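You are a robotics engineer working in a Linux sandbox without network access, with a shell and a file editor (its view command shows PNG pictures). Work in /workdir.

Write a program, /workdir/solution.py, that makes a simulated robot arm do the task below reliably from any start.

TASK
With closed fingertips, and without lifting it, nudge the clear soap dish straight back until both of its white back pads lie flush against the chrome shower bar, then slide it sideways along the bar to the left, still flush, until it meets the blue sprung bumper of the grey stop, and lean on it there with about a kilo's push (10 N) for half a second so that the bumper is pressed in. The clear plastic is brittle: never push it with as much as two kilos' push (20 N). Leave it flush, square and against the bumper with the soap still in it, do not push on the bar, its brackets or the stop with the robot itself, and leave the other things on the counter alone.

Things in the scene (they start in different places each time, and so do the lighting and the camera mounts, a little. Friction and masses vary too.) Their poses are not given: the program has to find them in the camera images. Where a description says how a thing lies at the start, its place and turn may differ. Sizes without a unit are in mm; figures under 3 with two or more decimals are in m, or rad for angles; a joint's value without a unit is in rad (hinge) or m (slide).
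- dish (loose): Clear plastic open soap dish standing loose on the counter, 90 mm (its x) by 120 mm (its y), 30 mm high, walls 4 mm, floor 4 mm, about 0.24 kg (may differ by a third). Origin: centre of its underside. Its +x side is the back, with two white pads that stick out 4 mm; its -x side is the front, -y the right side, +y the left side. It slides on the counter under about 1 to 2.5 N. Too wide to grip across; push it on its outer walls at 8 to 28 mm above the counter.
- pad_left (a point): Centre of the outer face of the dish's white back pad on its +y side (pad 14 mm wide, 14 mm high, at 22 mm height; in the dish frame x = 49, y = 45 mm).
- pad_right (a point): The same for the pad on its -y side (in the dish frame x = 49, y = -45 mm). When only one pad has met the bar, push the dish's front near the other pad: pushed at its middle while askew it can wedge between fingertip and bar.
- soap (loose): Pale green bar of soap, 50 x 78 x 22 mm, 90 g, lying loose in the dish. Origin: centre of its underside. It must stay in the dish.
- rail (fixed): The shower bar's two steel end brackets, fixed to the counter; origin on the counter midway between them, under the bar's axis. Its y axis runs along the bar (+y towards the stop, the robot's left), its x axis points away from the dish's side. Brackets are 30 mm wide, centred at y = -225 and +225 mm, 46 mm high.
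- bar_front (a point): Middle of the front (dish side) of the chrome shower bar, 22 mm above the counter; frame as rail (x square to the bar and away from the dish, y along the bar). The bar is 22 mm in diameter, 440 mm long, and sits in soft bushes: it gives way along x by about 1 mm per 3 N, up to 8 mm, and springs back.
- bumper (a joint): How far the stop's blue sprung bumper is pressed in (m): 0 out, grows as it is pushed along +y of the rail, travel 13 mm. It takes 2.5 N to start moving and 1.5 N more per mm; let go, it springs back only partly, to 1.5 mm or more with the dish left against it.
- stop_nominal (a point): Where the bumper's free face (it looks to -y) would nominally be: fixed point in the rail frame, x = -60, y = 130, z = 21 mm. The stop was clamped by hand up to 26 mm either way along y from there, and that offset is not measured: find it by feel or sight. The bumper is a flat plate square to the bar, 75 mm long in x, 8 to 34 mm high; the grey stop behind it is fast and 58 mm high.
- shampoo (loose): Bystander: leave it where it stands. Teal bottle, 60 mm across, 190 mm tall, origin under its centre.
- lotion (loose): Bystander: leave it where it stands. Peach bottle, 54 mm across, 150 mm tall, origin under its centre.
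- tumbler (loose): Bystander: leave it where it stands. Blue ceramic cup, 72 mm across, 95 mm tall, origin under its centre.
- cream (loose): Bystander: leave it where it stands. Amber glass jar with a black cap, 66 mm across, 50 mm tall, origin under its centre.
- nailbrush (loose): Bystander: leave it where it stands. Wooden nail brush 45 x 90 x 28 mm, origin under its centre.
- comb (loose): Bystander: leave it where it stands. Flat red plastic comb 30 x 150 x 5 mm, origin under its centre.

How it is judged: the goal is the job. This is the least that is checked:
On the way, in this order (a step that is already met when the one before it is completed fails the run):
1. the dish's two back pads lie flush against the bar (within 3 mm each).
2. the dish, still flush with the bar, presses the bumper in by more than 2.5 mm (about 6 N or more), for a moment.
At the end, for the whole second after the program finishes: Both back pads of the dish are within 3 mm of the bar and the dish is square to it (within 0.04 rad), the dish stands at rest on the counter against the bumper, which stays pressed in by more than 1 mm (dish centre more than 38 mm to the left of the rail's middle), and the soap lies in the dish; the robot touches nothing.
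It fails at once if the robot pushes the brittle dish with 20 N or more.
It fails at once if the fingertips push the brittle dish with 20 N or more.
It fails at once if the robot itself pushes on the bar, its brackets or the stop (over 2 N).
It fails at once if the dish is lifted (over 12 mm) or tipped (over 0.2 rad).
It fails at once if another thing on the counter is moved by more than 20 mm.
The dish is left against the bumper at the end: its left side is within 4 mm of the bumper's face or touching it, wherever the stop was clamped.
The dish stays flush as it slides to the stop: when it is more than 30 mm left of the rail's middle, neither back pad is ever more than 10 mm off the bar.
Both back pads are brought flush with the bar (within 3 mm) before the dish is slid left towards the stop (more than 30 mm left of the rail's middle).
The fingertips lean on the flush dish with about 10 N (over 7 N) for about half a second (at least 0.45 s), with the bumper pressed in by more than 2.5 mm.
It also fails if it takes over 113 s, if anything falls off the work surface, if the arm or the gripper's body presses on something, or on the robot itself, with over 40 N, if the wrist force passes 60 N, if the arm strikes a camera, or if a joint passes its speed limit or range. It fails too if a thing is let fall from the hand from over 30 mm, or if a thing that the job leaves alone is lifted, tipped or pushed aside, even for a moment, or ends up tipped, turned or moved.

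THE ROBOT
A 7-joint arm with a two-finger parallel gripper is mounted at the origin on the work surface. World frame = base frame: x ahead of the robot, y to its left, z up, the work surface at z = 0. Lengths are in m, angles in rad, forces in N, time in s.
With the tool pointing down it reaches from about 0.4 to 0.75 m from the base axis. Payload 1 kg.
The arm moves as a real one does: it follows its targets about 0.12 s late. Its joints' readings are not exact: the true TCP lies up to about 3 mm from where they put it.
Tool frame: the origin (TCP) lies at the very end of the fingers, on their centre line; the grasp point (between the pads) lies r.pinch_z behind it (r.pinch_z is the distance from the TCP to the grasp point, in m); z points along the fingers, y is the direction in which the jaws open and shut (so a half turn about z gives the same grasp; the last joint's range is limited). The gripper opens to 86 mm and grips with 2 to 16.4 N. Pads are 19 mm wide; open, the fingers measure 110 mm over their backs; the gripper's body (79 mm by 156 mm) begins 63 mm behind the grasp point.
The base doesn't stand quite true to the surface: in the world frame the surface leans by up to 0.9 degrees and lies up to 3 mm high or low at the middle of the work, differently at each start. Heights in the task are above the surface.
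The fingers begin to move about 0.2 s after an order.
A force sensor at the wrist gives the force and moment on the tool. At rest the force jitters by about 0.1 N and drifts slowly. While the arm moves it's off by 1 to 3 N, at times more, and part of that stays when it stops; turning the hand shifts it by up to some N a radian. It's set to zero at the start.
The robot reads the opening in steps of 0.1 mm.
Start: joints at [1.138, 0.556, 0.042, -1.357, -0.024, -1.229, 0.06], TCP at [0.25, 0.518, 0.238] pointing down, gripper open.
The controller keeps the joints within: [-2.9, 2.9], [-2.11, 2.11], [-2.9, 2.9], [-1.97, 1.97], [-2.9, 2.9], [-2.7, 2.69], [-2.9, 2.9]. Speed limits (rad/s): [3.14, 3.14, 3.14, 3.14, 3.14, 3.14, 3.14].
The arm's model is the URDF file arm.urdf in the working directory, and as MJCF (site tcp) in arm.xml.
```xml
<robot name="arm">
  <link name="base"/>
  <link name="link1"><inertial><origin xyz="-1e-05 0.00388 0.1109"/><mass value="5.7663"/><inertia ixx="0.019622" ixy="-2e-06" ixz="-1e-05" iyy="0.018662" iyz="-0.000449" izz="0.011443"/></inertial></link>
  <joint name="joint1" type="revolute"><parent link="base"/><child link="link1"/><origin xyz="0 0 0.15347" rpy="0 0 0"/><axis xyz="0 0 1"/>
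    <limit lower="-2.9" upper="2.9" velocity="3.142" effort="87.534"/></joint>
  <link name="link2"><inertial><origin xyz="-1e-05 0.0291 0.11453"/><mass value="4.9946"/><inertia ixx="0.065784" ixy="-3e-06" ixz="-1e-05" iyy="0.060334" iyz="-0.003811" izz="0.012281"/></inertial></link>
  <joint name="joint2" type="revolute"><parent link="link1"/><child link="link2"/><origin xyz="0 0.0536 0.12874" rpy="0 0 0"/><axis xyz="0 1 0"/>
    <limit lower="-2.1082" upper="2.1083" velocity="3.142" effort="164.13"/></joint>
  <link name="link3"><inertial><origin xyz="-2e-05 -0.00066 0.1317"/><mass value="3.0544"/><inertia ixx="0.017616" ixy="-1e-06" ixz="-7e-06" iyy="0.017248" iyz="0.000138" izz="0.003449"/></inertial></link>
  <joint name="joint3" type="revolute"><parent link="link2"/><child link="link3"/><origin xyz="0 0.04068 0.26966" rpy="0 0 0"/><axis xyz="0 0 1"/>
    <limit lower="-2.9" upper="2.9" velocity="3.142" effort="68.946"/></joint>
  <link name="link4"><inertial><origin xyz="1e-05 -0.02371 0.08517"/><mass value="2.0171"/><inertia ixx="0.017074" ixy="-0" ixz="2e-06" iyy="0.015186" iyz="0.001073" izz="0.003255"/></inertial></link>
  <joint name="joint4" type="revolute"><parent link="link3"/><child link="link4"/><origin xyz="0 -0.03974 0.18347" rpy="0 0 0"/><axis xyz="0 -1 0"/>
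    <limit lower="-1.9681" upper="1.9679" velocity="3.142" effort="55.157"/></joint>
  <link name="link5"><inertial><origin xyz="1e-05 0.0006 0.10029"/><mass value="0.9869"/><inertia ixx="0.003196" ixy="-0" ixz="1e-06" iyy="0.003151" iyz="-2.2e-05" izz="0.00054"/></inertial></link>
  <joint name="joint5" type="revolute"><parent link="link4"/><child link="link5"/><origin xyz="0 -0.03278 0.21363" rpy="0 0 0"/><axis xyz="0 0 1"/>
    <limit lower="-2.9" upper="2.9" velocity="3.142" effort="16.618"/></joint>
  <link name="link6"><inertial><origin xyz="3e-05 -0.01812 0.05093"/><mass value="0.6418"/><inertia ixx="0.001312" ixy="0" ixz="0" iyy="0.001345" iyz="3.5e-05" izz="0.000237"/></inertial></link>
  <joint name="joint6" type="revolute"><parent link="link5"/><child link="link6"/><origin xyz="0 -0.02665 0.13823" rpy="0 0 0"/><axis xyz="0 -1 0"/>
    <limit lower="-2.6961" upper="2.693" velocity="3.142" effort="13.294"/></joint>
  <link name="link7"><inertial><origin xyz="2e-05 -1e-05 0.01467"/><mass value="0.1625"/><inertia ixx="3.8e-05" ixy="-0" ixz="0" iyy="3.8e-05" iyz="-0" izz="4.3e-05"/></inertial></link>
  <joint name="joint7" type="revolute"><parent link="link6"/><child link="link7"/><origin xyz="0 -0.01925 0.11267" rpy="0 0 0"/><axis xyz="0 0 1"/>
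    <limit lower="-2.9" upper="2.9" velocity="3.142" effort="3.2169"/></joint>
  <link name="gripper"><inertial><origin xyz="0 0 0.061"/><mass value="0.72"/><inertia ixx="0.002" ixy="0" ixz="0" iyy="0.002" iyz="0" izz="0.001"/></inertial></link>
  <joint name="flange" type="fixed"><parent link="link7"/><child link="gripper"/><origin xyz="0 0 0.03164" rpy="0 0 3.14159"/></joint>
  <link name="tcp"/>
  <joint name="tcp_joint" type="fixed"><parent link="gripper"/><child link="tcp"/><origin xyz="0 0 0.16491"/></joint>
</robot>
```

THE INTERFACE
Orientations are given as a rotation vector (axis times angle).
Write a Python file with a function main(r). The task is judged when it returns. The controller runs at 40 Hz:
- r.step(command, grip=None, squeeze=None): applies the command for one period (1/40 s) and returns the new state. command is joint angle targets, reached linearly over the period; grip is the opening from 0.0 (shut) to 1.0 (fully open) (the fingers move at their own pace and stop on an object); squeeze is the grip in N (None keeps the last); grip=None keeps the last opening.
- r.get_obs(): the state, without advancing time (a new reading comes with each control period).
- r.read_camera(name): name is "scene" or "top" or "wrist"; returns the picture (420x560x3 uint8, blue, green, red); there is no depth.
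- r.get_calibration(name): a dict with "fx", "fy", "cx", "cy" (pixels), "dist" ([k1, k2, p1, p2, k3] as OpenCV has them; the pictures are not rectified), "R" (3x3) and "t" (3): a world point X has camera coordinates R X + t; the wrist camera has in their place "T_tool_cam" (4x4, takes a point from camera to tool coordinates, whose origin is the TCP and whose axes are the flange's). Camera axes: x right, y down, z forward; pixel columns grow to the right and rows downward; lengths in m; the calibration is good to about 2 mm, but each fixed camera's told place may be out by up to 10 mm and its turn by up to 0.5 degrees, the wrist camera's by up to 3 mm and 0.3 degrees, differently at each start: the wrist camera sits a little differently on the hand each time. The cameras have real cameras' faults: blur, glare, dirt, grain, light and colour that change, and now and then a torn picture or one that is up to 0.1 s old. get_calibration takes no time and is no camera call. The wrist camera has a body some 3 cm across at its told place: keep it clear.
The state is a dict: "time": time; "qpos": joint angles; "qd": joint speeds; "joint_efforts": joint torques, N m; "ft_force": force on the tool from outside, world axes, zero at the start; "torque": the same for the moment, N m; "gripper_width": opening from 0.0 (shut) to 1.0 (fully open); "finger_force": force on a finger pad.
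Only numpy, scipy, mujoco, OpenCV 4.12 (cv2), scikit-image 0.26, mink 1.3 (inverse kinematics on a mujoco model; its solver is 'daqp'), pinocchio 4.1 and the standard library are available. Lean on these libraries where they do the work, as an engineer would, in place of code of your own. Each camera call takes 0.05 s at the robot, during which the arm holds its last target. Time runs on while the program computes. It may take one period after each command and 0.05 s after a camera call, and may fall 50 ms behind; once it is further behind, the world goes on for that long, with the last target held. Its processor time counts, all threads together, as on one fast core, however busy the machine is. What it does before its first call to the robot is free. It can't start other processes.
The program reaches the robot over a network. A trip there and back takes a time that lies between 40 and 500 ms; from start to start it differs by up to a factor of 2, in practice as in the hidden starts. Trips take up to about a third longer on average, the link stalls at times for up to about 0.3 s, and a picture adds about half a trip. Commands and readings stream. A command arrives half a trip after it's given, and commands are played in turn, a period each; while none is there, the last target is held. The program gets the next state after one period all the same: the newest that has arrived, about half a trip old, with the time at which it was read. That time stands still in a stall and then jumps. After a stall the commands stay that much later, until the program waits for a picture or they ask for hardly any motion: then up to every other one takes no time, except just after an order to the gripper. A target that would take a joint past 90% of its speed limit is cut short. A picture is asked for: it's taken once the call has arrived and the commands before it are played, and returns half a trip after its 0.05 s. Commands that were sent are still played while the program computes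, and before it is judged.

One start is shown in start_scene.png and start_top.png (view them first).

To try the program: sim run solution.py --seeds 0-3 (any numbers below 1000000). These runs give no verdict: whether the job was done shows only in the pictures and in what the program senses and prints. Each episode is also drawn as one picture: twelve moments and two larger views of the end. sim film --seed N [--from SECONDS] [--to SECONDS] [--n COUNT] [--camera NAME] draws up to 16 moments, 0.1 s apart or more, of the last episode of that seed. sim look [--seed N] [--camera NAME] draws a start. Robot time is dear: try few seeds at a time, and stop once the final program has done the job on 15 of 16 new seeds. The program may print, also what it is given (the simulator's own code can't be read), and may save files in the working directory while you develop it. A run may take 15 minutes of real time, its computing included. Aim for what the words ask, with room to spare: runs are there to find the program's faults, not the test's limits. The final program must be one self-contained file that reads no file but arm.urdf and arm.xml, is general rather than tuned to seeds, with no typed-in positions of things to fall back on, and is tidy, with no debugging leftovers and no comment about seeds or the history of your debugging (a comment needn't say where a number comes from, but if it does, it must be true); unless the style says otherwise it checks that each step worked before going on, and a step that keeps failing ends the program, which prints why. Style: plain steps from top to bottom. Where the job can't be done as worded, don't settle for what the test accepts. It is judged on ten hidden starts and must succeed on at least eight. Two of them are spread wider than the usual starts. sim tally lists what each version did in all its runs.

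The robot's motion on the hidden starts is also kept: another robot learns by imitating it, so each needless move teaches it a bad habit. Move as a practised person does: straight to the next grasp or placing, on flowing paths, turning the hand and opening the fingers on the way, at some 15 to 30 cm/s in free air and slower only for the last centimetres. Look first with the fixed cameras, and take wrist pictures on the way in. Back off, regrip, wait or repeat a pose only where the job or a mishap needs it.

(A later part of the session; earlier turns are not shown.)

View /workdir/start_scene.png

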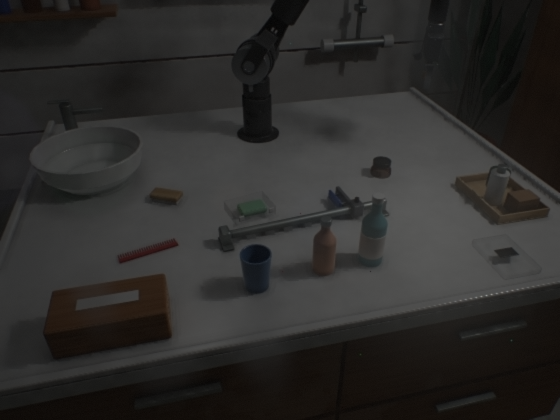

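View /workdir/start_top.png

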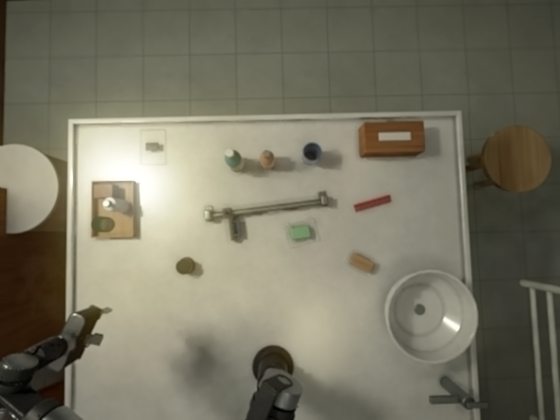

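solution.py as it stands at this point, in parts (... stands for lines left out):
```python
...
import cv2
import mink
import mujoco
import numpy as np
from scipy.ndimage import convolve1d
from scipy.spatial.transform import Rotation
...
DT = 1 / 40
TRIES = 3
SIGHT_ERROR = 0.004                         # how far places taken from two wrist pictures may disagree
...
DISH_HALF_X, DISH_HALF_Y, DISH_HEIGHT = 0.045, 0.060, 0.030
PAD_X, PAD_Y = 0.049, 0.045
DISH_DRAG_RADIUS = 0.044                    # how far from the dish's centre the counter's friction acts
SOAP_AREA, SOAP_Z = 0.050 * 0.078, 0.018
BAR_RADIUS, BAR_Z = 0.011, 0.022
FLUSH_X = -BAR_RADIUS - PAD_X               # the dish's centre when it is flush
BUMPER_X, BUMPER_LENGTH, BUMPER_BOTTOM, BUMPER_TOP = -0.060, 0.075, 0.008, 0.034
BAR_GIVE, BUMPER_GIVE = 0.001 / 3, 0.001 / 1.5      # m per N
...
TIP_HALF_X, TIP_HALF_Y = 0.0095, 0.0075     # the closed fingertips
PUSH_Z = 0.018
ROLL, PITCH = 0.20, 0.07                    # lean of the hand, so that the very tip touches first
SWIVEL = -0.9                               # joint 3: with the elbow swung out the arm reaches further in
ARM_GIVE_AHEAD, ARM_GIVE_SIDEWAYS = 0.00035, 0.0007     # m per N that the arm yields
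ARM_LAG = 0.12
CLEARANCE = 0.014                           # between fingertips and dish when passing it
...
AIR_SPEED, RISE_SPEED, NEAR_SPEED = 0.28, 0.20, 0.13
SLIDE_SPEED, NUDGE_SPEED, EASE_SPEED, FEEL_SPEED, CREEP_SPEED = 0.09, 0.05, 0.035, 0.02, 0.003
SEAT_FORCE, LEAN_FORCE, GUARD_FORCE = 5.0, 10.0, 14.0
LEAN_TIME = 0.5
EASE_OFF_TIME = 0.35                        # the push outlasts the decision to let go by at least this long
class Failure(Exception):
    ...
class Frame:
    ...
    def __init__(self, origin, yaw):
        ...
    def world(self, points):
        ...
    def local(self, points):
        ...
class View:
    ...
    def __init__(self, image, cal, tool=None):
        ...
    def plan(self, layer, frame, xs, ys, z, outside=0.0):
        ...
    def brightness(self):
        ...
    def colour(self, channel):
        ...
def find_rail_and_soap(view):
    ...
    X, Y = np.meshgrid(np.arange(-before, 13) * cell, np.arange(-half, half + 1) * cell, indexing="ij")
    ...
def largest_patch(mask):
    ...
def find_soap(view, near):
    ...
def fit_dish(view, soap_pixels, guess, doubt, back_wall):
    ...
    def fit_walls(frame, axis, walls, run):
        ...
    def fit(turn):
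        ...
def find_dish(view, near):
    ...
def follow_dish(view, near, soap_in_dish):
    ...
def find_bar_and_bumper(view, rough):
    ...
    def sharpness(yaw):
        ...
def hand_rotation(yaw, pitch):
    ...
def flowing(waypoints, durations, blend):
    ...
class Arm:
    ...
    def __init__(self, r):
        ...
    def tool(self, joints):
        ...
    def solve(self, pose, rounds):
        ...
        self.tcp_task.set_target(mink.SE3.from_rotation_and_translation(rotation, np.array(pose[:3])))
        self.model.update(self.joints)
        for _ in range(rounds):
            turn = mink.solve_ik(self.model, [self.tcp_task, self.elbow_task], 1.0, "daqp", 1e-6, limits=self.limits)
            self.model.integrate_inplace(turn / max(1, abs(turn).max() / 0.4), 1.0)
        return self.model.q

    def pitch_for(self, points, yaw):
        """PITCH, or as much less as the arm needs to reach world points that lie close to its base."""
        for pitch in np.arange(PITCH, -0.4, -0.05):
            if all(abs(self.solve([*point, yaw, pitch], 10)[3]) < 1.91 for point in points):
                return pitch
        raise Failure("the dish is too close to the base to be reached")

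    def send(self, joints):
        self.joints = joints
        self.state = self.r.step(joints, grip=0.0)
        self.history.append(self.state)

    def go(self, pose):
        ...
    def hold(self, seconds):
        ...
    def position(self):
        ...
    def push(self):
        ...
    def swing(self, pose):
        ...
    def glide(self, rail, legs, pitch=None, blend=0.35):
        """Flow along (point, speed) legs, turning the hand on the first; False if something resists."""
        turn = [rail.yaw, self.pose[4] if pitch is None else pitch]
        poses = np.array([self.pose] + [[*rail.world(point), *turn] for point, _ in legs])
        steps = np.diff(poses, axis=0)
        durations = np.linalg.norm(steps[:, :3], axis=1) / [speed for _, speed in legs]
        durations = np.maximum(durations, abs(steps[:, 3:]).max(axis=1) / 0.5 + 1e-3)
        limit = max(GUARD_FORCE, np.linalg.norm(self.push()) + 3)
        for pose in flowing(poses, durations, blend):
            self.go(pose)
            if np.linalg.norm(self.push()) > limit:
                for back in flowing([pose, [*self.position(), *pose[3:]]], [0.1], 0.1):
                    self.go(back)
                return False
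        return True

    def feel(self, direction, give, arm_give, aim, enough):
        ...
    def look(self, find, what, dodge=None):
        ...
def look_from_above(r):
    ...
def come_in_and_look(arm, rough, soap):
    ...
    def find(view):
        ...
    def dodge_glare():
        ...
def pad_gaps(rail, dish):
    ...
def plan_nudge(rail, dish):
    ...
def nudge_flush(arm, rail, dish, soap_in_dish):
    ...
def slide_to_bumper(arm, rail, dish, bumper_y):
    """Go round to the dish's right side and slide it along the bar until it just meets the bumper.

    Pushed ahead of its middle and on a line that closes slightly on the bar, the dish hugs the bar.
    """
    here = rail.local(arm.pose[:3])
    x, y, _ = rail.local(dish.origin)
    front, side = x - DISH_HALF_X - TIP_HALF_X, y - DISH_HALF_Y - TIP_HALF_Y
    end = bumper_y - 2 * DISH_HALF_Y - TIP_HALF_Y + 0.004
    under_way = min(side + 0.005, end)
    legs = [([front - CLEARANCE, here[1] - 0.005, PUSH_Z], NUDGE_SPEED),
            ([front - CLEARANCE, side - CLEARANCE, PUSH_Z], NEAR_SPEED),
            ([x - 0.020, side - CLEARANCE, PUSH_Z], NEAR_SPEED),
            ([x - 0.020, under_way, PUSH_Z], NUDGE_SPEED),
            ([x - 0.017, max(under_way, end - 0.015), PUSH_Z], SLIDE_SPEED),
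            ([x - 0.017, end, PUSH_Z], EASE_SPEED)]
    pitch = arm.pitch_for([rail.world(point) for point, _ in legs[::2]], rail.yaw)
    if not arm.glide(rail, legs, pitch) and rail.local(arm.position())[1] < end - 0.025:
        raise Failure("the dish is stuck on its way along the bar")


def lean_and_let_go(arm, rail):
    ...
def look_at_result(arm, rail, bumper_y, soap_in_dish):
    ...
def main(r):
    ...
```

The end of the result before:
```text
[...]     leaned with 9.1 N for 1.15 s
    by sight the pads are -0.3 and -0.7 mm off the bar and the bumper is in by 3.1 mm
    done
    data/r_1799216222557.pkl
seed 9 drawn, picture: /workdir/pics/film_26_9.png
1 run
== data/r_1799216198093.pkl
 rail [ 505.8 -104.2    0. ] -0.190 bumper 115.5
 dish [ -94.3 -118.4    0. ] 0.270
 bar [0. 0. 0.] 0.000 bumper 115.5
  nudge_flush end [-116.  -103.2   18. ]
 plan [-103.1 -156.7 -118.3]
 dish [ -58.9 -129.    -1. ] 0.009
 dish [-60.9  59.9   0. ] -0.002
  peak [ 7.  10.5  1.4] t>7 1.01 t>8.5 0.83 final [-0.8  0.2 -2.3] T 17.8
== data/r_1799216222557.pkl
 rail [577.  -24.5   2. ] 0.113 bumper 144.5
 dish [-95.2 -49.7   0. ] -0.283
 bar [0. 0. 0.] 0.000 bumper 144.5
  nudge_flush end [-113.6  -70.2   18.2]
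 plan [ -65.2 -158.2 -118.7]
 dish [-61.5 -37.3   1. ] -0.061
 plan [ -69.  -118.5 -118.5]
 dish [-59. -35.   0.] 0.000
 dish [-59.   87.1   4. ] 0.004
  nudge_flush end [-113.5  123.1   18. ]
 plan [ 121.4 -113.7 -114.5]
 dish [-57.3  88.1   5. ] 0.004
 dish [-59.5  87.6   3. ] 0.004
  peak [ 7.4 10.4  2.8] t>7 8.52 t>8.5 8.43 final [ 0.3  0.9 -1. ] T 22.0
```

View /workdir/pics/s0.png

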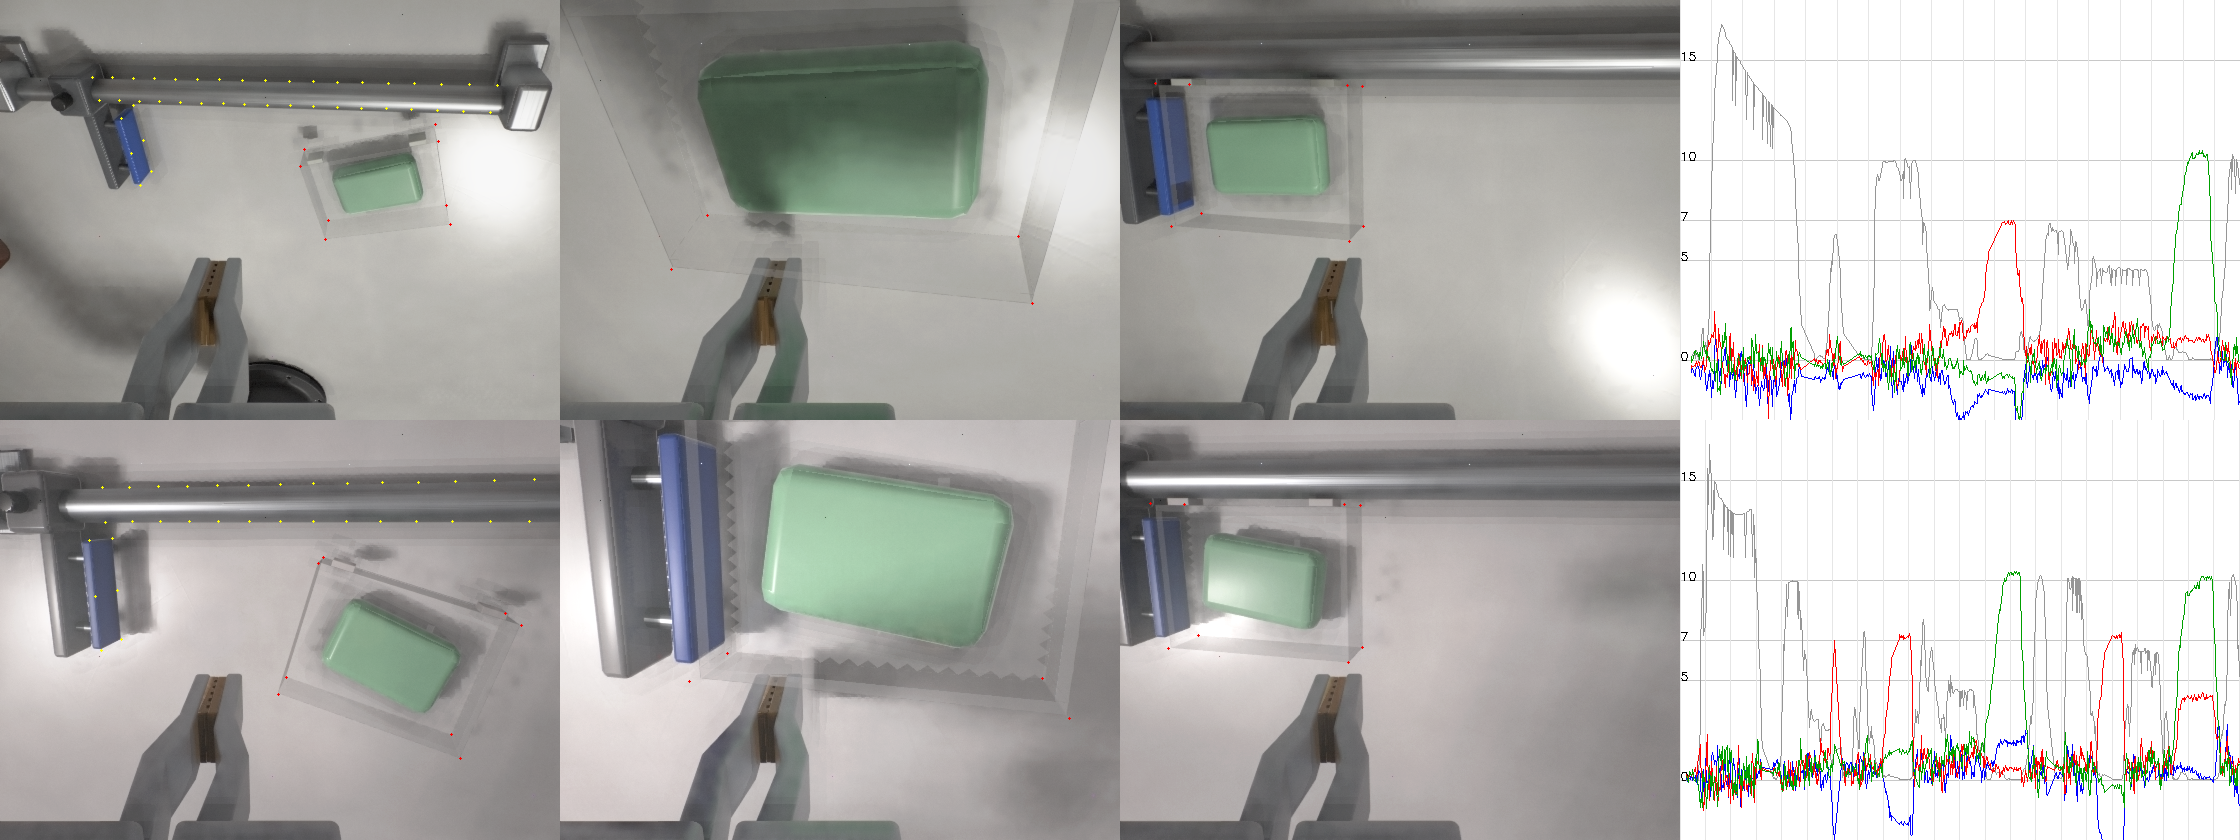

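```bash
cd /workdir; python3 - <<'E'
s=open('solution.py').read()
a=s.index("    def pitch_for(");b=s.index("    def send(")
s=s[:a]+'''    def pitch_for(self, points, yaw):
        """The pitch nearest PITCH at which the elbow is neither folded nor stretched at these world points."""
        for change in sorted(0.05 * np.arange(-9, 6), key=abs):
            if all(0.55 < -self.solve([*point, yaw, PITCH + change], 10)[3] < 1.91 for point in points):
                return PITCH + change
        raise Failure("the dish is out of the arm's reach")

'''+s[b:]
s=s.replace("for point, _ in legs[::2]]","for point, _ in legs]")
open('solution.py','w').write(s)
E
python3 dev/kin.py | tail -13; cat solution.py
```

```text
0.5 0.15 0.26 -0.04 pitch -0.28 err 0.0 0.0 mm qd 0.75 q3 -0.90 swing zmin 0.177 xmax -0.03
0.73 -0.15 -0.26 -0.135 pitch 0.07 err 0.0 0.0 mm qd 0.59 q3 -0.90 swing zmin 0.202 xmax -0.10
0.73 -0.15 -0.26 -0.04 pitch 0.07 err 0.0 0.0 mm qd 0.66 q3 -0.90 swing zmin 0.148 xmax -0.08
0.73 -0.15 0.26 -0.135 the dish is out of the arm's reach
0.73 -0.15 0.26 -0.04 pitch 0.07 err 0.0 0.0 mm qd 0.56 q3 -0.90 swing zmin 0.148 xmax -0.05
0.73 0 -0.26 -0.135 pitch 0.07 err 0.0 0.0 mm qd 0.60 q3 -0.90 swing zmin 0.197 xmax -0.10
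0.73 0 -0.26 -0.04 pitch 0.07 err 0.0 0.0 mm qd 0.68 q3 -0.90 swing zmin 0.148 xmax -0.08
0.73 0 0.26 -0.135 pitch 0.07 err 0.0 0.0 mm qd 0.58 q3 -0.90 swing zmin 0.208 xmax -0.08
0.73 0 0.26 -0.04 pitch 0.07 err 0.0 0.0 mm qd 0.52 q3 -0.90 swing zmin 0.148 xmax -0.08
0.73 0.15 -0.26 -0.135 pitch 0.07 err 0.0 0.0 mm qd 0.62 q3 -0.90 swing zmin 0.195 xmax -0.10
0.73 0.15 -0.26 -0.04 pitch 0.07 err 0.0 0.0 mm qd 0.73 q3 -0.90 swing zmin 0.148 xmax -0.08
0.73 0.15 0.26 -0.135 pitch 0.07 err 0.0 0.0 mm qd 0.57 q3 -0.90 swing zmin 0.205 xmax -0.10
0.73 0.15 0.26 -0.04 pitch 0.07 err 0.0 0.0 mm qd 0.62 q3 -0.90 swing zmin 0.148 xmax -0.08
"""Nudge the soap dish flush against the shower bar, slide it to the stop and lean on it.

The top camera finds the rail and the soap roughly.  A wrist picture on the way in gives the dish,
the bar's direction and the bumper.  The last millimetres of each push are made by feel.
Units: m, rad, N, s.  Unless marked as world points, places are in the rail's frame.
"""
import cv2
import mink
import mujoco
import numpy as np
from scipy.ndimage import convolve1d
from scipy.spatial.transform import Rotation

cv2.setNumThreads(1)
DT = 1 / 40
TRIES = 3
SIGHT_ERROR = 0.004                         # how far places taken from two wrist pictures may disagree

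# The things
DISH_HALF_X, DISH_HALF_Y, DISH_HEIGHT = 0.045, 0.060, 0.030
PAD_X, PAD_Y = 0.049, 0.045
DISH_DRAG_RADIUS = 0.044                    # how far from the dish's centre the counter's friction acts
SOAP_AREA, SOAP_Z = 0.050 * 0.078, 0.018
BAR_RADIUS, BAR_Z = 0.011, 0.022
FLUSH_X = -BAR_RADIUS - PAD_X               # the dish's centre when it is flush
BUMPER_X, BUMPER_LENGTH, BUMPER_BOTTOM, BUMPER_TOP = -0.060, 0.075, 0.008, 0.034
BAR_GIVE, BUMPER_GIVE = 0.001 / 3, 0.001 / 1.5      # m per N

# The hand
TIP_HALF_X, TIP_HALF_Y = 0.0095, 0.0075     # the closed fingertips
PUSH_Z = 0.018
ROLL, PITCH = 0.20, 0.07                    # lean of the hand, so that the very tip touches first
SWIVEL = -0.9                               # joint 3: with the elbow swung out the arm reaches further in
ARM_GIVE_AHEAD, ARM_GIVE_SIDEWAYS = 0.00035, 0.0007     # m per N that the arm yields
ARM_LAG = 0.12
CLEARANCE = 0.014                           # between fingertips and dish when passing it

# Speeds and forces
AIR_SPEED, RISE_SPEED, NEAR_SPEED = 0.28, 0.20, 0.13
SLIDE_SPEED, NUDGE_SPEED, EASE_SPEED, FEEL_SPEED, CREEP_SPEED = 0.09, 0.05, 0.035, 0.02, 0.003
SEAT_FORCE, LEAN_FORCE, GUARD_FORCE = 5.0, 10.0, 14.0
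LEAN_TIME = 0.5
EASE_OFF_TIME = 0.35                        # the push outlasts the decision to let go by at least this long


class Failure(Exception):
    """A step that cannot be completed."""


class Frame:
    """A frame that stands on the counter."""

    def __init__(self, origin, yaw):
        self.origin, self.yaw = np.asarray(origin, float), yaw
        c, s = np.cos(yaw), np.sin(yaw)
        self.R = np.array([[c, -s, 0], [s, c, 0], [0, 0, 1]])

    def world(self, points):
        return np.asarray(points) @ self.R.T + self.origin

    def local(self, points):
        return (np.asarray(points) - self.origin) @ self.R


# ---------------------------------------------------------------- seeing

class View:
    """A picture and where it was taken from; `tool` is the tool's pose for the wrist camera."""

    def __init__(self, image, cal, tool=None):
        self.image, self.dist = image, np.asarray(cal["dist"], float)
        self.K = np.array([[cal["fx"], 0, cal["cx"]], [0, cal["fy"], cal["cy"]], [0, 0, 1]])
        if self.dist.any():
            self.image = cv2.undistort(image, self.K, self.dist)
        if tool is None:
            self.R, self.t = cal["R"], cal["t"]
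        else:
            T = np.linalg.inv(tool @ cal["T_tool_cam"])
            self.R, self.t = T[:3, :3], T[:3, 3]
        self.eye = -self.R.T @ self.t

    def plan(self, layer, frame, xs, ys, z, outside=0.0):
        """Resample a layer of the picture on the level grid xs (rows) by ys (columns) of a frame."""
        axes = self.R @ frame.R
        corner = self.R @ frame.world([xs[0], ys[0], z]) + self.t
        H = self.K @ np.column_stack([axes[:, 1] * (ys[1] - ys[0]), axes[:, 0] * (xs[1] - xs[0]), corner])
        return cv2.warpPerspective(layer, H, (len(ys), len(xs)), borderValue=outside,
                                   flags=cv2.INTER_LINEAR | cv2.WARP_INVERSE_MAP)

    def brightness(self):
        """Log brightness, so that edges count alike in light and in shade."""
        grey = cv2.cvtColor(self.image.astype(np.float32), cv2.COLOR_BGR2GRAY)
        return np.log(cv2.GaussianBlur(grey, (0, 0), 0.9) + 4)

    def colour(self, channel):
        """How far one channel (0 blue, 1 green) stands above the others, taking the counter as grey."""
        image = cv2.GaussianBlur(self.image, (0, 0), 0.8).astype(np.float32)
        planes = list(cv2.split(image / np.median(image[::6, ::6], axis=(0, 1))))
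        own = planes.pop(channel)
        return own - np.maximum(*planes)


def find_rail_and_soap(view):
    """Rough rail frame and soap place (world) from the top camera; None if they are not made out."""
    counter = cv2.medianBlur(view.image, 51)
    blue, green, red = cv2.split(np.log((view.image + np.float32(4)) / (counter + np.float32(4))))
    dark = np.clip(-(blue + green + red) / 3, 0, 0.5)

    cell, before, half = 0.004, 30, 68
    X, Y = np.meshgrid(np.arange(-before, 13) * cell, np.arange(-half, half + 1) * cell, indexing="ij")
    bar = (abs(X) < 0.013) & (abs(Y) < 0.22)
    brackets = (abs(X) < 0.025) & (abs(abs(Y) - 0.225) < 0.016)
    stop = (X > -0.1) & (X < -0.013) & (abs(Y - 0.15) < 0.025)
    template = cv2.GaussianBlur(((bar | brackets) + 0.6 * stop).astype(np.float32), (0, 0), 1)
    xs, ys = np.arange(0.24, 0.88, cell), np.arange(-0.64, 0.64, cell)
    match, rail = -1, None
    for yaw in np.arange(-0.51, 0.52, 0.03):
        turned = Frame([0, 0, 0], yaw)
        scores = cv2.matchTemplate(view.plan(dark, turned, xs, ys, BAR_Z), template, cv2.TM_CCOEFF_NORMED)
        _, score, _, (j, i) = cv2.minMaxLoc(scores)
        if score > match:
            match, rail = score, Frame(turned.world([xs[i + before], ys[j + half], 0]), yaw)

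    xs, ys = np.arange(-0.26, -0.02, 0.002), np.arange(-0.28, 0.12, 0.002)
    soap = cv2.blur(view.plan(green - np.maximum(blue, red), rail, xs, ys, 0.026), (39, 25))
    _, greenness, _, (j, i) = cv2.minMaxLoc(soap)
    if match < 0.4 or greenness < 0.02:
        return None
    return rail, rail.world([xs[i], ys[j], 0])


def largest_patch(mask):
    """Row and column indices of the largest connected patch of a mask."""
    count, labels, stats, _ = cv2.connectedComponentsWithStats(mask.astype(np.uint8))
    return np.argwhere(labels == (1 + stats[1:, cv2.CC_STAT_AREA].argmax() if count > 1 else -1))


def find_soap(view, near):
    """The soap's frame and its pixels, from a wrist picture and a rough frame; None if it is not there."""
    green, cell = view.colour(1), 0.0005
    xs, ys = np.arange(-0.07, 0.07, cell), np.arange(-0.085, 0.085, cell)
    plan = view.plan(green, near, xs, ys, SOAP_Z)
    level = 0.4 * np.percentile(plan, 92)
    patch = largest_patch(plan > level)
    if not 0.6 < len(patch) * cell ** 2 / SOAP_AREA < 1.4:
        return None
    (i, j), _, degrees = cv2.minAreaRect(patch.astype(np.float32))
    turn = (np.radians(degrees) + np.pi / 4) % (np.pi / 2) - np.pi / 4
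    return Frame(near.world([xs[0] + i * cell, ys[0] + j * cell, 0]), near.yaw + turn), green > level


def fit_dish(view, soap_pixels, guess, doubt, back_wall):
    """The dish's frame near a guess, and how clearly the fainter pair of walls shows.

    Each clear wall shows as a faint band from its rim to its foot, mostly darker than the counter.
    The size of the outline gives the counter's height.  `doubt` is that of the guess's place, height
    and yaw.
    """
    light = view.brightness()
    light[cv2.dilate(soap_pixels.astype(np.uint8), np.ones((7, 7))) > 0] = np.nan
    shifts = np.arange(-0.018, 0.0181, 0.0005)[None, :]
    lifts = np.arange(-0.012, 0.0121, 0.001)[:, None]
    across = np.arange(-0.1, 0.1, 0.0005)

    def fit_walls(frame, axis, walls, run):
        """Score of the walls that stand at `walls` on one axis, for each lift and shift."""
        along = np.arange(-run, run + 1e-6, 0.001)
        grid = (across, along) if axis == 0 else (along, across)
        slope = np.gradient(view.plan(light, frame, *grid, DISH_HEIGHT, np.nan), axis=axis)
        edges = np.nan_to_num(np.tanh(slope / 0.008)).mean(axis=1 - axis)
        eye = frame.local(view.eye)
        score = -0.15 * (shifts / doubt[0]) ** 2
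        for wall in walls:
            rim, foot = (eye[axis] + (wall + shifts - eye[axis]) * (eye[2] - DISH_HEIGHT) / (eye[2] - z - lifts)
                         for z in (DISH_HEIGHT, 0))
            side = np.clip((rim - foot) / 0.001, -1, 1)
            for edge in (side * np.interp(rim, across, edges), -side * np.interp(foot, across, edges)):
                score = score + np.maximum(edge, -0.5 * edge)
        return score

    def fit(turn):
        frame = Frame(guess.origin, guess.yaw + turn)
        in_x = fit_walls(frame, 0, [-DISH_HALF_X, DISH_HALF_X] if back_wall else [-DISH_HALF_X], 0.044)
        in_y = fit_walls(frame, 1, [-DISH_HALF_Y, DISH_HALF_Y], 0.030)
        total = in_x.max(axis=1) + in_y.max(axis=1) - 0.15 * ((lifts[:, 0] / doubt[1]) ** 2 + (turn / doubt[2]) ** 2)
        k = total.argmax()
        origin = frame.world([shifts[0, in_x[k].argmax()], shifts[0, in_y[k].argmax()], lifts[k, 0]])
        return total[k], turn, Frame(origin, frame.yaw), min(in_x[k].max(), in_y[k].max())

    turn = max(map(fit, np.arange(-doubt[2], doubt[2] + 1e-6, 0.02)))[1]
    return max(map(fit, turn + np.arange(-0.016, 0.017, 0.004)))[2:]


def find_dish(view, near):
    """The dish's frame and the soap's frame within it, at first sight; None if they are not made out."""
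    found = find_soap(view, near)
    if found is None:
        return None
    soap, pixels = found
    dish, clarity = fit_dish(view, pixels, soap, (0.012, 0.006, 0.30), back_wall=True)
    found = find_soap(view, dish)
    if found is None or clarity < 0.9:
        return None
    return dish, Frame(dish.local(found[0].origin), found[0].yaw - dish.yaw)


def follow_dish(view, near, soap_in_dish):
    """The dish's frame at the bar, where its back wall is lost against the chrome; None if not seen.

    The soap rides along in the dish and so tells where it is, even if glare hides the walls.
    """
    found = find_soap(view, near)
    if found is None:
        return None
    soap, pixels = found
    guess = Frame(soap.origin, soap.yaw - soap_in_dish.yaw)
    guess = Frame(guess.world(-soap_in_dish.origin), guess.yaw)
    return fit_dish(view, pixels, guess, (0.002, 0.003, 0.02), back_wall=False)[0]


def find_bar_and_bumper(view, rough):
    """The refined rail frame and the y of the bumper's face; None if they are not made out.

    All edges, glints and shadows of the bar run along it and give its direction.  Its own outline is
    lost among them, so the bumper, which is set at a known distance from it, gives its place.
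    """
    light = view.brightness()
    xs, ys = np.arange(-0.035, 0.035, 0.0005), np.arange(-0.15, 0.09, 0.002)

    def sharpness(yaw):
        slope = np.gradient(view.plan(light, Frame(rough.origin, yaw), xs, ys, BAR_Z, np.nan), axis=0)
        return np.sum(np.nan_to_num(np.tanh(slope / 0.04)).mean(axis=1) ** 2)

    rail = Frame(rough.origin, max(rough.yaw + np.arange(-0.07, 0.07, 0.0025), key=sharpness))

    blue = view.colour(0)
    xs, ys = np.arange(-0.14, 0.02, 0.0005), np.arange(0.06, 0.22, 0.0005)
    plan = view.plan(blue, rail, xs, ys, BUMPER_TOP)
    patch = largest_patch(plan > max(0.35 * np.percentile(plan, 99.5), 0.02))
    if len(patch) == 0:
        return None
    top = xs[patch[ys[patch[:, 1]] > ys[patch[:, 1].max()] - 0.006, 0]]
    if abs(np.ptp(top) - BUMPER_LENGTH) > 0.007:
        return None
    rail = Frame(rail.world([(top.min() + top.max()) / 2 - BUMPER_X, 0, 0]), rail.yaw)

    # Seen from the right, the blue runs from the bright top down to the lower edge of the free face.
    xs = BUMPER_X + np.arange(-0.025, 0.025, 0.002)
    profile = np.median(view.plan(blue, rail, xs, ys, BUMPER_BOTTOM), axis=0)
    outside = np.flatnonzero(profile[:profile.argmax()] < 0.22 * profile.max())
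    return (rail, ys[outside[-1]]) if len(outside) else None


# ---------------------------------------------------------------- moving

def hand_rotation(yaw, pitch):
    """Fingers down and a little to the left and ahead, the camera towards the bar."""
    return Rotation.from_euler("xyz", [np.pi + ROLL, -pitch, yaw]).as_matrix()


def flowing(waypoints, durations, blend):
    """One sample a period along straight legs, with start, corners and end blended over `blend` s."""
    knots = np.concatenate([[0], np.cumsum(durations)])
    times = np.arange(-blend / 2 + DT, knots[-1] + blend / 2, DT)
    samples = np.column_stack([np.interp(times, knots, column) for column in np.transpose(waypoints)])
    window = np.hanning(2 * round(blend / DT / 2) + 1)
    return convolve1d(samples, window / window.sum(), axis=0, mode="nearest")


class Arm:
    """The arm with its fingers closed.  A pose is the TCP's world x, y, z and the hand's yaw and pitch."""

    def __init__(self, r):
        self.r = r
        model = mujoco.MjModel.from_xml_path("arm.xml")
        self.model = mink.Configuration(model)
        self.tcp_task = mink.FrameTask("tcp", "site", position_cost=1.0, orientation_cost=0.3)
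        self.elbow_task = mink.PostureTask(model, cost=[0, 0, 0.05, 0, 0, 0, 0])
        self.elbow_task.set_target(np.array([0, 0, SWIVEL, 0, 0, 0, 0]))
        self.limits = [mink.ConfigurationLimit(model, min_distance_from_limits=0.04)]
        self.camera = r.get_calibration("wrist")
        self.state = r.get_obs()
        self.joints, self.pose = self.state["qpos"], None
        self.history, self.tare = [self.state], np.zeros(3)

    def tool(self, joints):
        self.model.update(joints)
        return self.model.get_transform_frame_to_world("tcp", "site").as_matrix()

    def solve(self, pose, rounds):
        """Joint angles for a pose, starting from the present target."""
        rotation = mink.SO3.from_matrix(hand_rotation(*pose[3:]))
        self.tcp_task.set_target(mink.SE3.from_rotation_and_translation(rotation, np.array(pose[:3])))
        self.model.update(self.joints)
        for _ in range(rounds):
            turn = mink.solve_ik(self.model, [self.tcp_task, self.elbow_task], 1.0, "daqp", 1e-6, limits=self.limits)
            self.model.integrate_inplace(turn / max(1, abs(turn).max() / 0.4), 1.0)
        return self.model.q

    def pitch_for(self, points, yaw):
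        """The pitch nearest PITCH at which the elbow is neither folded nor stretched at these world points."""
        for change in sorted(0.05 * np.arange(-9, 6), key=abs):
            if all(0.55 < -self.solve([*point, yaw, PITCH + change], 10)[3] < 1.91 for point in points):
                return PITCH + change
        raise Failure("the dish is out of the arm's reach")

    def send(self, joints):
        self.joints = joints
        self.state = self.r.step(joints, grip=0.0)
        self.history.append(self.state)

    def go(self, pose):
        self.pose = np.array(pose)
        self.send(self.solve(pose, 2))

    def hold(self, seconds):
        for _ in range(round(seconds / DT)):
            self.send(self.joints)

    def position(self):
        return self.tool(self.state["qpos"])[:3, 3]

    def push(self):
        """The force with which the fingers push, in world axes."""
        return self.tare - np.median([state["ft_force"] for state in self.history[-3:]], axis=0)

    def swing(self, pose):
        """A long move through free air, straight in joint space."""
        goal = self.solve(pose, 20)
        path = [self.tool(joints)[:3, 3] for joints in np.linspace(self.joints, goal, 8)]
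        length = np.linalg.norm(np.diff(path, axis=0), axis=1).sum()
        for joints in flowing([self.joints, goal], [length / AIR_SPEED], 0.7):
            self.send(joints)
        self.pose = np.array(pose)
        self.hold(ARM_LAG)

    def glide(self, rail, legs, pitch=None, blend=0.35):
        """Flow along (point, speed) legs, turning the hand on the first; False if something resists."""
        turn = [rail.yaw, self.pose[4] if pitch is None else pitch]
        poses = np.array([self.pose] + [[*rail.world(point), *turn] for point, _ in legs])
        steps = np.diff(poses, axis=0)
        durations = np.linalg.norm(steps[:, :3], axis=1) / [speed for _, speed in legs]
        durations = np.maximum(durations, abs(steps[:, 3:]).max(axis=1) / 0.5 + 1e-3)
        limit = max(GUARD_FORCE, np.linalg.norm(self.push()) + 3)
        for pose in flowing(poses, durations, blend):
            self.go(pose)
            if np.linalg.norm(self.push()) > limit:
                for back in flowing([pose, [*self.position(), *pose[3:]]], [0.1], 0.1):
                    self.go(back)
                return False
        return True

    def feel(self, direction, give, arm_give, aim, enough):
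        """Go on along a world direction until the push is `enough`; False if 30 mm do not bring it.

        Readings come late.  So the target is led to where the spring and the arm would bring the force
        up to `aim`, reckoned from the place where the last force was read, and only creeps beyond that.
        """
        start, travel = self.pose.copy(), 0.0
        while (force := self.push() @ direction) < enough:
            if travel > 0.03:
                return False
            goal = (self.position() - start[:3]) @ direction + (aim - force) * give + aim * arm_give
            travel += np.clip(0.5 * (goal - travel), CREEP_SPEED * DT, FEEL_SPEED * DT)
            self.go(start + [*(travel * direction), 0, 0])
        return True

    def look(self, find, what, dodge=None):
        """Take wrist pictures until `find` makes something out; `dodge` moves the hand between them."""
        for attempt in range(TRIES):
            if attempt and dodge:
                dodge()
            image = self.r.read_camera("wrist")
            self.state = self.r.get_obs()
            found = find(View(image, self.camera, self.tool(self.state["qpos"])))
            if found is not None:
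                return found
        raise Failure(f"cannot make out {what} in the wrist pictures")


# ---------------------------------------------------------------- the steps

def look_from_above(r):
    for _ in range(TRIES):
        found = find_rail_and_soap(View(r.read_camera("top"), r.get_calibration("top")))
        if found is not None:
            return found
    raise Failure("cannot make out the shower bar and the soap in the top pictures")


def come_in_and_look(arm, rough, soap):
    """Bring the camera over the dish with the bar and the bumper in view, and measure all three."""
    x, y, _ = rough.local(soap)
    pitch = arm.pitch_for([rough.world([x - 0.09, y, PUSH_Z])], rough.yaw)
    eye_y = y + 0.015
    eye_z = max(0.29, 0.23 - eye_y)
    eye = rough.world([0.035 - (eye_z - BAR_Z) * np.tan(0.12 + pitch), eye_y, eye_z])
    arm.swing([*(eye - hand_rotation(rough.yaw, pitch) @ arm.camera["T_tool_cam"][:3, 3]), rough.yaw, pitch])

    def find(view):
        found = find_dish(view, Frame(soap, rough.yaw))
        beside = found and find_bar_and_bumper(view, Frame([*rough.origin[:2], found[0].origin[2]], rough.yaw))
        return beside and (*found, *beside)

    def dodge_glare():
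        arm.glide(rough, [(rough.local(arm.pose[:3]) + [0.04, 0, 0.025], NEAR_SPEED)])
        arm.hold(2 * ARM_LAG)

    seen = arm.look(find, "the dish, the bar and the bumper", dodge_glare)
    arm.tare = arm.state["ft_force"]
    return seen


def pad_gaps(rail, dish):
    """How far the left and the right pad are from the bar."""
    return -BAR_RADIUS - rail.local(dish.world([[PAD_X, PAD_Y, 0], [PAD_X, -PAD_Y, 0]]))[:, 0]


def plan_nudge(rail, dish):
    """The fingertips' y, and their x at the dish's front and where the bar may first resist.

    The push goes off centre towards the pad that trails, by as much as turns the dish nearly square on
    its way.  The leading pad then still lands first, and the dish swings flush about it without wedging.
    """
    skew = dish.yaw - rail.yaw
    side, seated = np.sign(skew), FLUSH_X - DISH_HALF_X - TIP_HALF_X
    offsets = np.linspace(0, 0.042, 43)
    spots = rail.local(dish.world([[-DISH_HALF_X, side * offset, 0] for offset in offsets]))
    travel = np.maximum(seated + TIP_HALF_X - spots[:, 0], 0)
    turns = travel * (offsets - DISH_HALF_X * abs(skew) / 2) / (DISH_DRAG_RADIUS ** 2 + DISH_HALF_X ** 2 + offsets ** 2)
    k = min(np.searchsorted(np.maximum.accumulate(turns), 0.88 * abs(skew)), len(offsets) - 1)

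    # It is the outer corner of the fingertips that pushes.
    y = spots[k, 1] - side * min(TIP_HALF_Y, offsets[k])
    touch = spots[k, 0] - TIP_HALF_X
    swing = 1.6 * max(abs(skew) - turns[k], 0) * (PAD_Y + offsets[k])
    return y, touch, max(seated - swing, min(touch, seated))


def nudge_flush(arm, rail, dish, soap_in_dish):
    """Push the dish's front until both pads rest on the bar; returns the dish's new frame."""
    for _ in range(TRIES):
        y, touch, resist = plan_nudge(rail, dish)
        pitch = arm.pitch_for([rail.world([touch - 2 * CLEARANCE, y, PUSH_Z])], rail.yaw)
        overhang = (DISH_HEIGHT - PUSH_Z) * np.tan(max(-pitch, 0))
        front = touch - overhang - CLEARANCE
        here = rail.local(arm.pose[:3])
        if here[2] > DISH_HEIGHT:
            legs = [([front - 0.004, y, DISH_HEIGHT + 0.02], RISE_SPEED), ([front, y, PUSH_Z], NEAR_SPEED)]
        else:
            legs = [([front, here[1], PUSH_Z], NUDGE_SPEED), ([front, y, PUSH_Z], NEAR_SPEED)]
        arm.glide(rail, legs + [([resist - overhang + 0.002, y, PUSH_Z], NUDGE_SPEED)], pitch)
        seated = arm.feel(rail.R[:, 0], BAR_GIVE, ARM_GIVE_AHEAD, SEAT_FORCE + 1.5, SEAT_FORCE)

        expected = Frame(rail.world([FLUSH_X, rail.local(dish.origin)[1], 0]), rail.yaw)
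        dish = arm.look(lambda view: follow_dish(view, expected, soap_in_dish), "the dish at the bar")
        gaps = pad_gaps(rail, dish)
        if seated and np.ptp(gaps) < 0.0022 and gaps.max() < SIGHT_ERROR:
            return dish
        print(f"not flush yet: the pads are {1000 * gaps[0]:.1f} and {1000 * gaps[1]:.1f} mm off the bar")
    raise Failure("the dish does not come flush against the bar")


def slide_to_bumper(arm, rail, dish, bumper_y):
    """Go round to the dish's right side and slide it along the bar until it just meets the bumper.

    Pushed ahead of its middle and on a line that closes slightly on the bar, the dish hugs the bar.
    """
    here = rail.local(arm.pose[:3])
    x, y, _ = rail.local(dish.origin)
    front, side = x - DISH_HALF_X - TIP_HALF_X, y - DISH_HALF_Y - TIP_HALF_Y
    end = bumper_y - 2 * DISH_HALF_Y - TIP_HALF_Y + 0.004
    under_way = min(side + 0.005, end)
    legs = [([front - CLEARANCE, here[1] - 0.005, PUSH_Z], NUDGE_SPEED),
            ([front - CLEARANCE, side - CLEARANCE, PUSH_Z], NEAR_SPEED),
            ([x - 0.020, side - CLEARANCE, PUSH_Z], NEAR_SPEED),
            ([x - 0.020, under_way, PUSH_Z], NUDGE_SPEED),
            ([x - 0.017, max(under_way, end - 0.015), PUSH_Z], SLIDE_SPEED),
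            ([x - 0.017, end, PUSH_Z], EASE_SPEED)]
    pitch = arm.pitch_for([rail.world(point) for point, _ in legs], rail.yaw)
    if not arm.glide(rail, legs, pitch) and rail.local(arm.position())[1] < end - 0.025:
        raise Failure("the dish is stuck on its way along the bar")


def lean_and_let_go(arm, rail):
    """Press the bumper in, ease off and lift away; returns the mean force of the lean and its duration."""
    left, first = rail.R[:, 1], len(arm.history)
    if not arm.feel(left, BUMPER_GIVE, ARM_GIVE_SIDEWAYS, LEAN_FORCE + 0.5, LEAN_FORCE - 1):
        raise Failure("the dish does not meet the bumper")
    arm.hold(LEAN_TIME - EASE_OFF_TIME)

    # Slowly at first, so that the bumper does not throw the dish back.
    x, y, _ = rail.local(arm.pose[:3])
    arm.glide(rail, [([x, y - 0.014, PUSH_Z], EASE_SPEED),
                     ([x, y - 0.024, PUSH_Z + 0.003], NUDGE_SPEED),
                     ([x - 0.01, y - 0.028, 0.12], RISE_SPEED)])
    arm.hold(ARM_LAG)

    times, forces = np.transpose([(s["time"], (arm.tare - s["ft_force"]) @ left) for s in arm.history[first:]])
    firm = forces > 0.8 * LEAN_FORCE
    return forces[firm].mean(), np.diff(times)[firm[:-1]].sum()


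def look_at_result(arm, rail, bumper_y, soap_in_dish):
    """The dish's frame, and whether it stands flush and against the bumper."""
    expected = Frame(rail.world([FLUSH_X, bumper_y - DISH_HALF_Y, 0]), rail.yaw)
    dish = arm.look(lambda view: follow_dish(view, expected, soap_in_dish), "the dish at the stop")
    gaps = pad_gaps(rail, dish)
    pressed = rail.local(dish.origin)[1] + DISH_HALF_Y - bumper_y
    print(f"by sight the pads are {1000 * gaps[0]:.1f} and {1000 * gaps[1]:.1f} mm off the bar "
          f"and the bumper is in by {1000 * pressed:.1f} mm")
    return dish, np.ptp(gaps) < 0.003 and gaps.max() < SIGHT_ERROR and pressed > -SIGHT_ERROR


def main(r):
    arm = Arm(r)
    try:
        rough_rail, soap = look_from_above(r)
        dish, soap_in_dish, rail, bumper_y = come_in_and_look(arm, rough_rail, soap)
        for _ in range(TRIES):
            dish = nudge_flush(arm, rail, dish, soap_in_dish)
            slide_to_bumper(arm, rail, dish, bumper_y)
            force, duration = lean_and_let_go(arm, rail)
            print(f"leaned with {force:.1f} N for {duration:.2f} s")
            dish, in_place = look_at_result(arm, rail, bumper_y, soap_in_dish)
            if in_place and duration >= LEAN_TIME:
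                print("done")
                return
        raise Failure("the lean does not hold, or the dish does not stay flush and against the bumper")
    except Failure as failure:
        print(f"stopped: {failure}")
```

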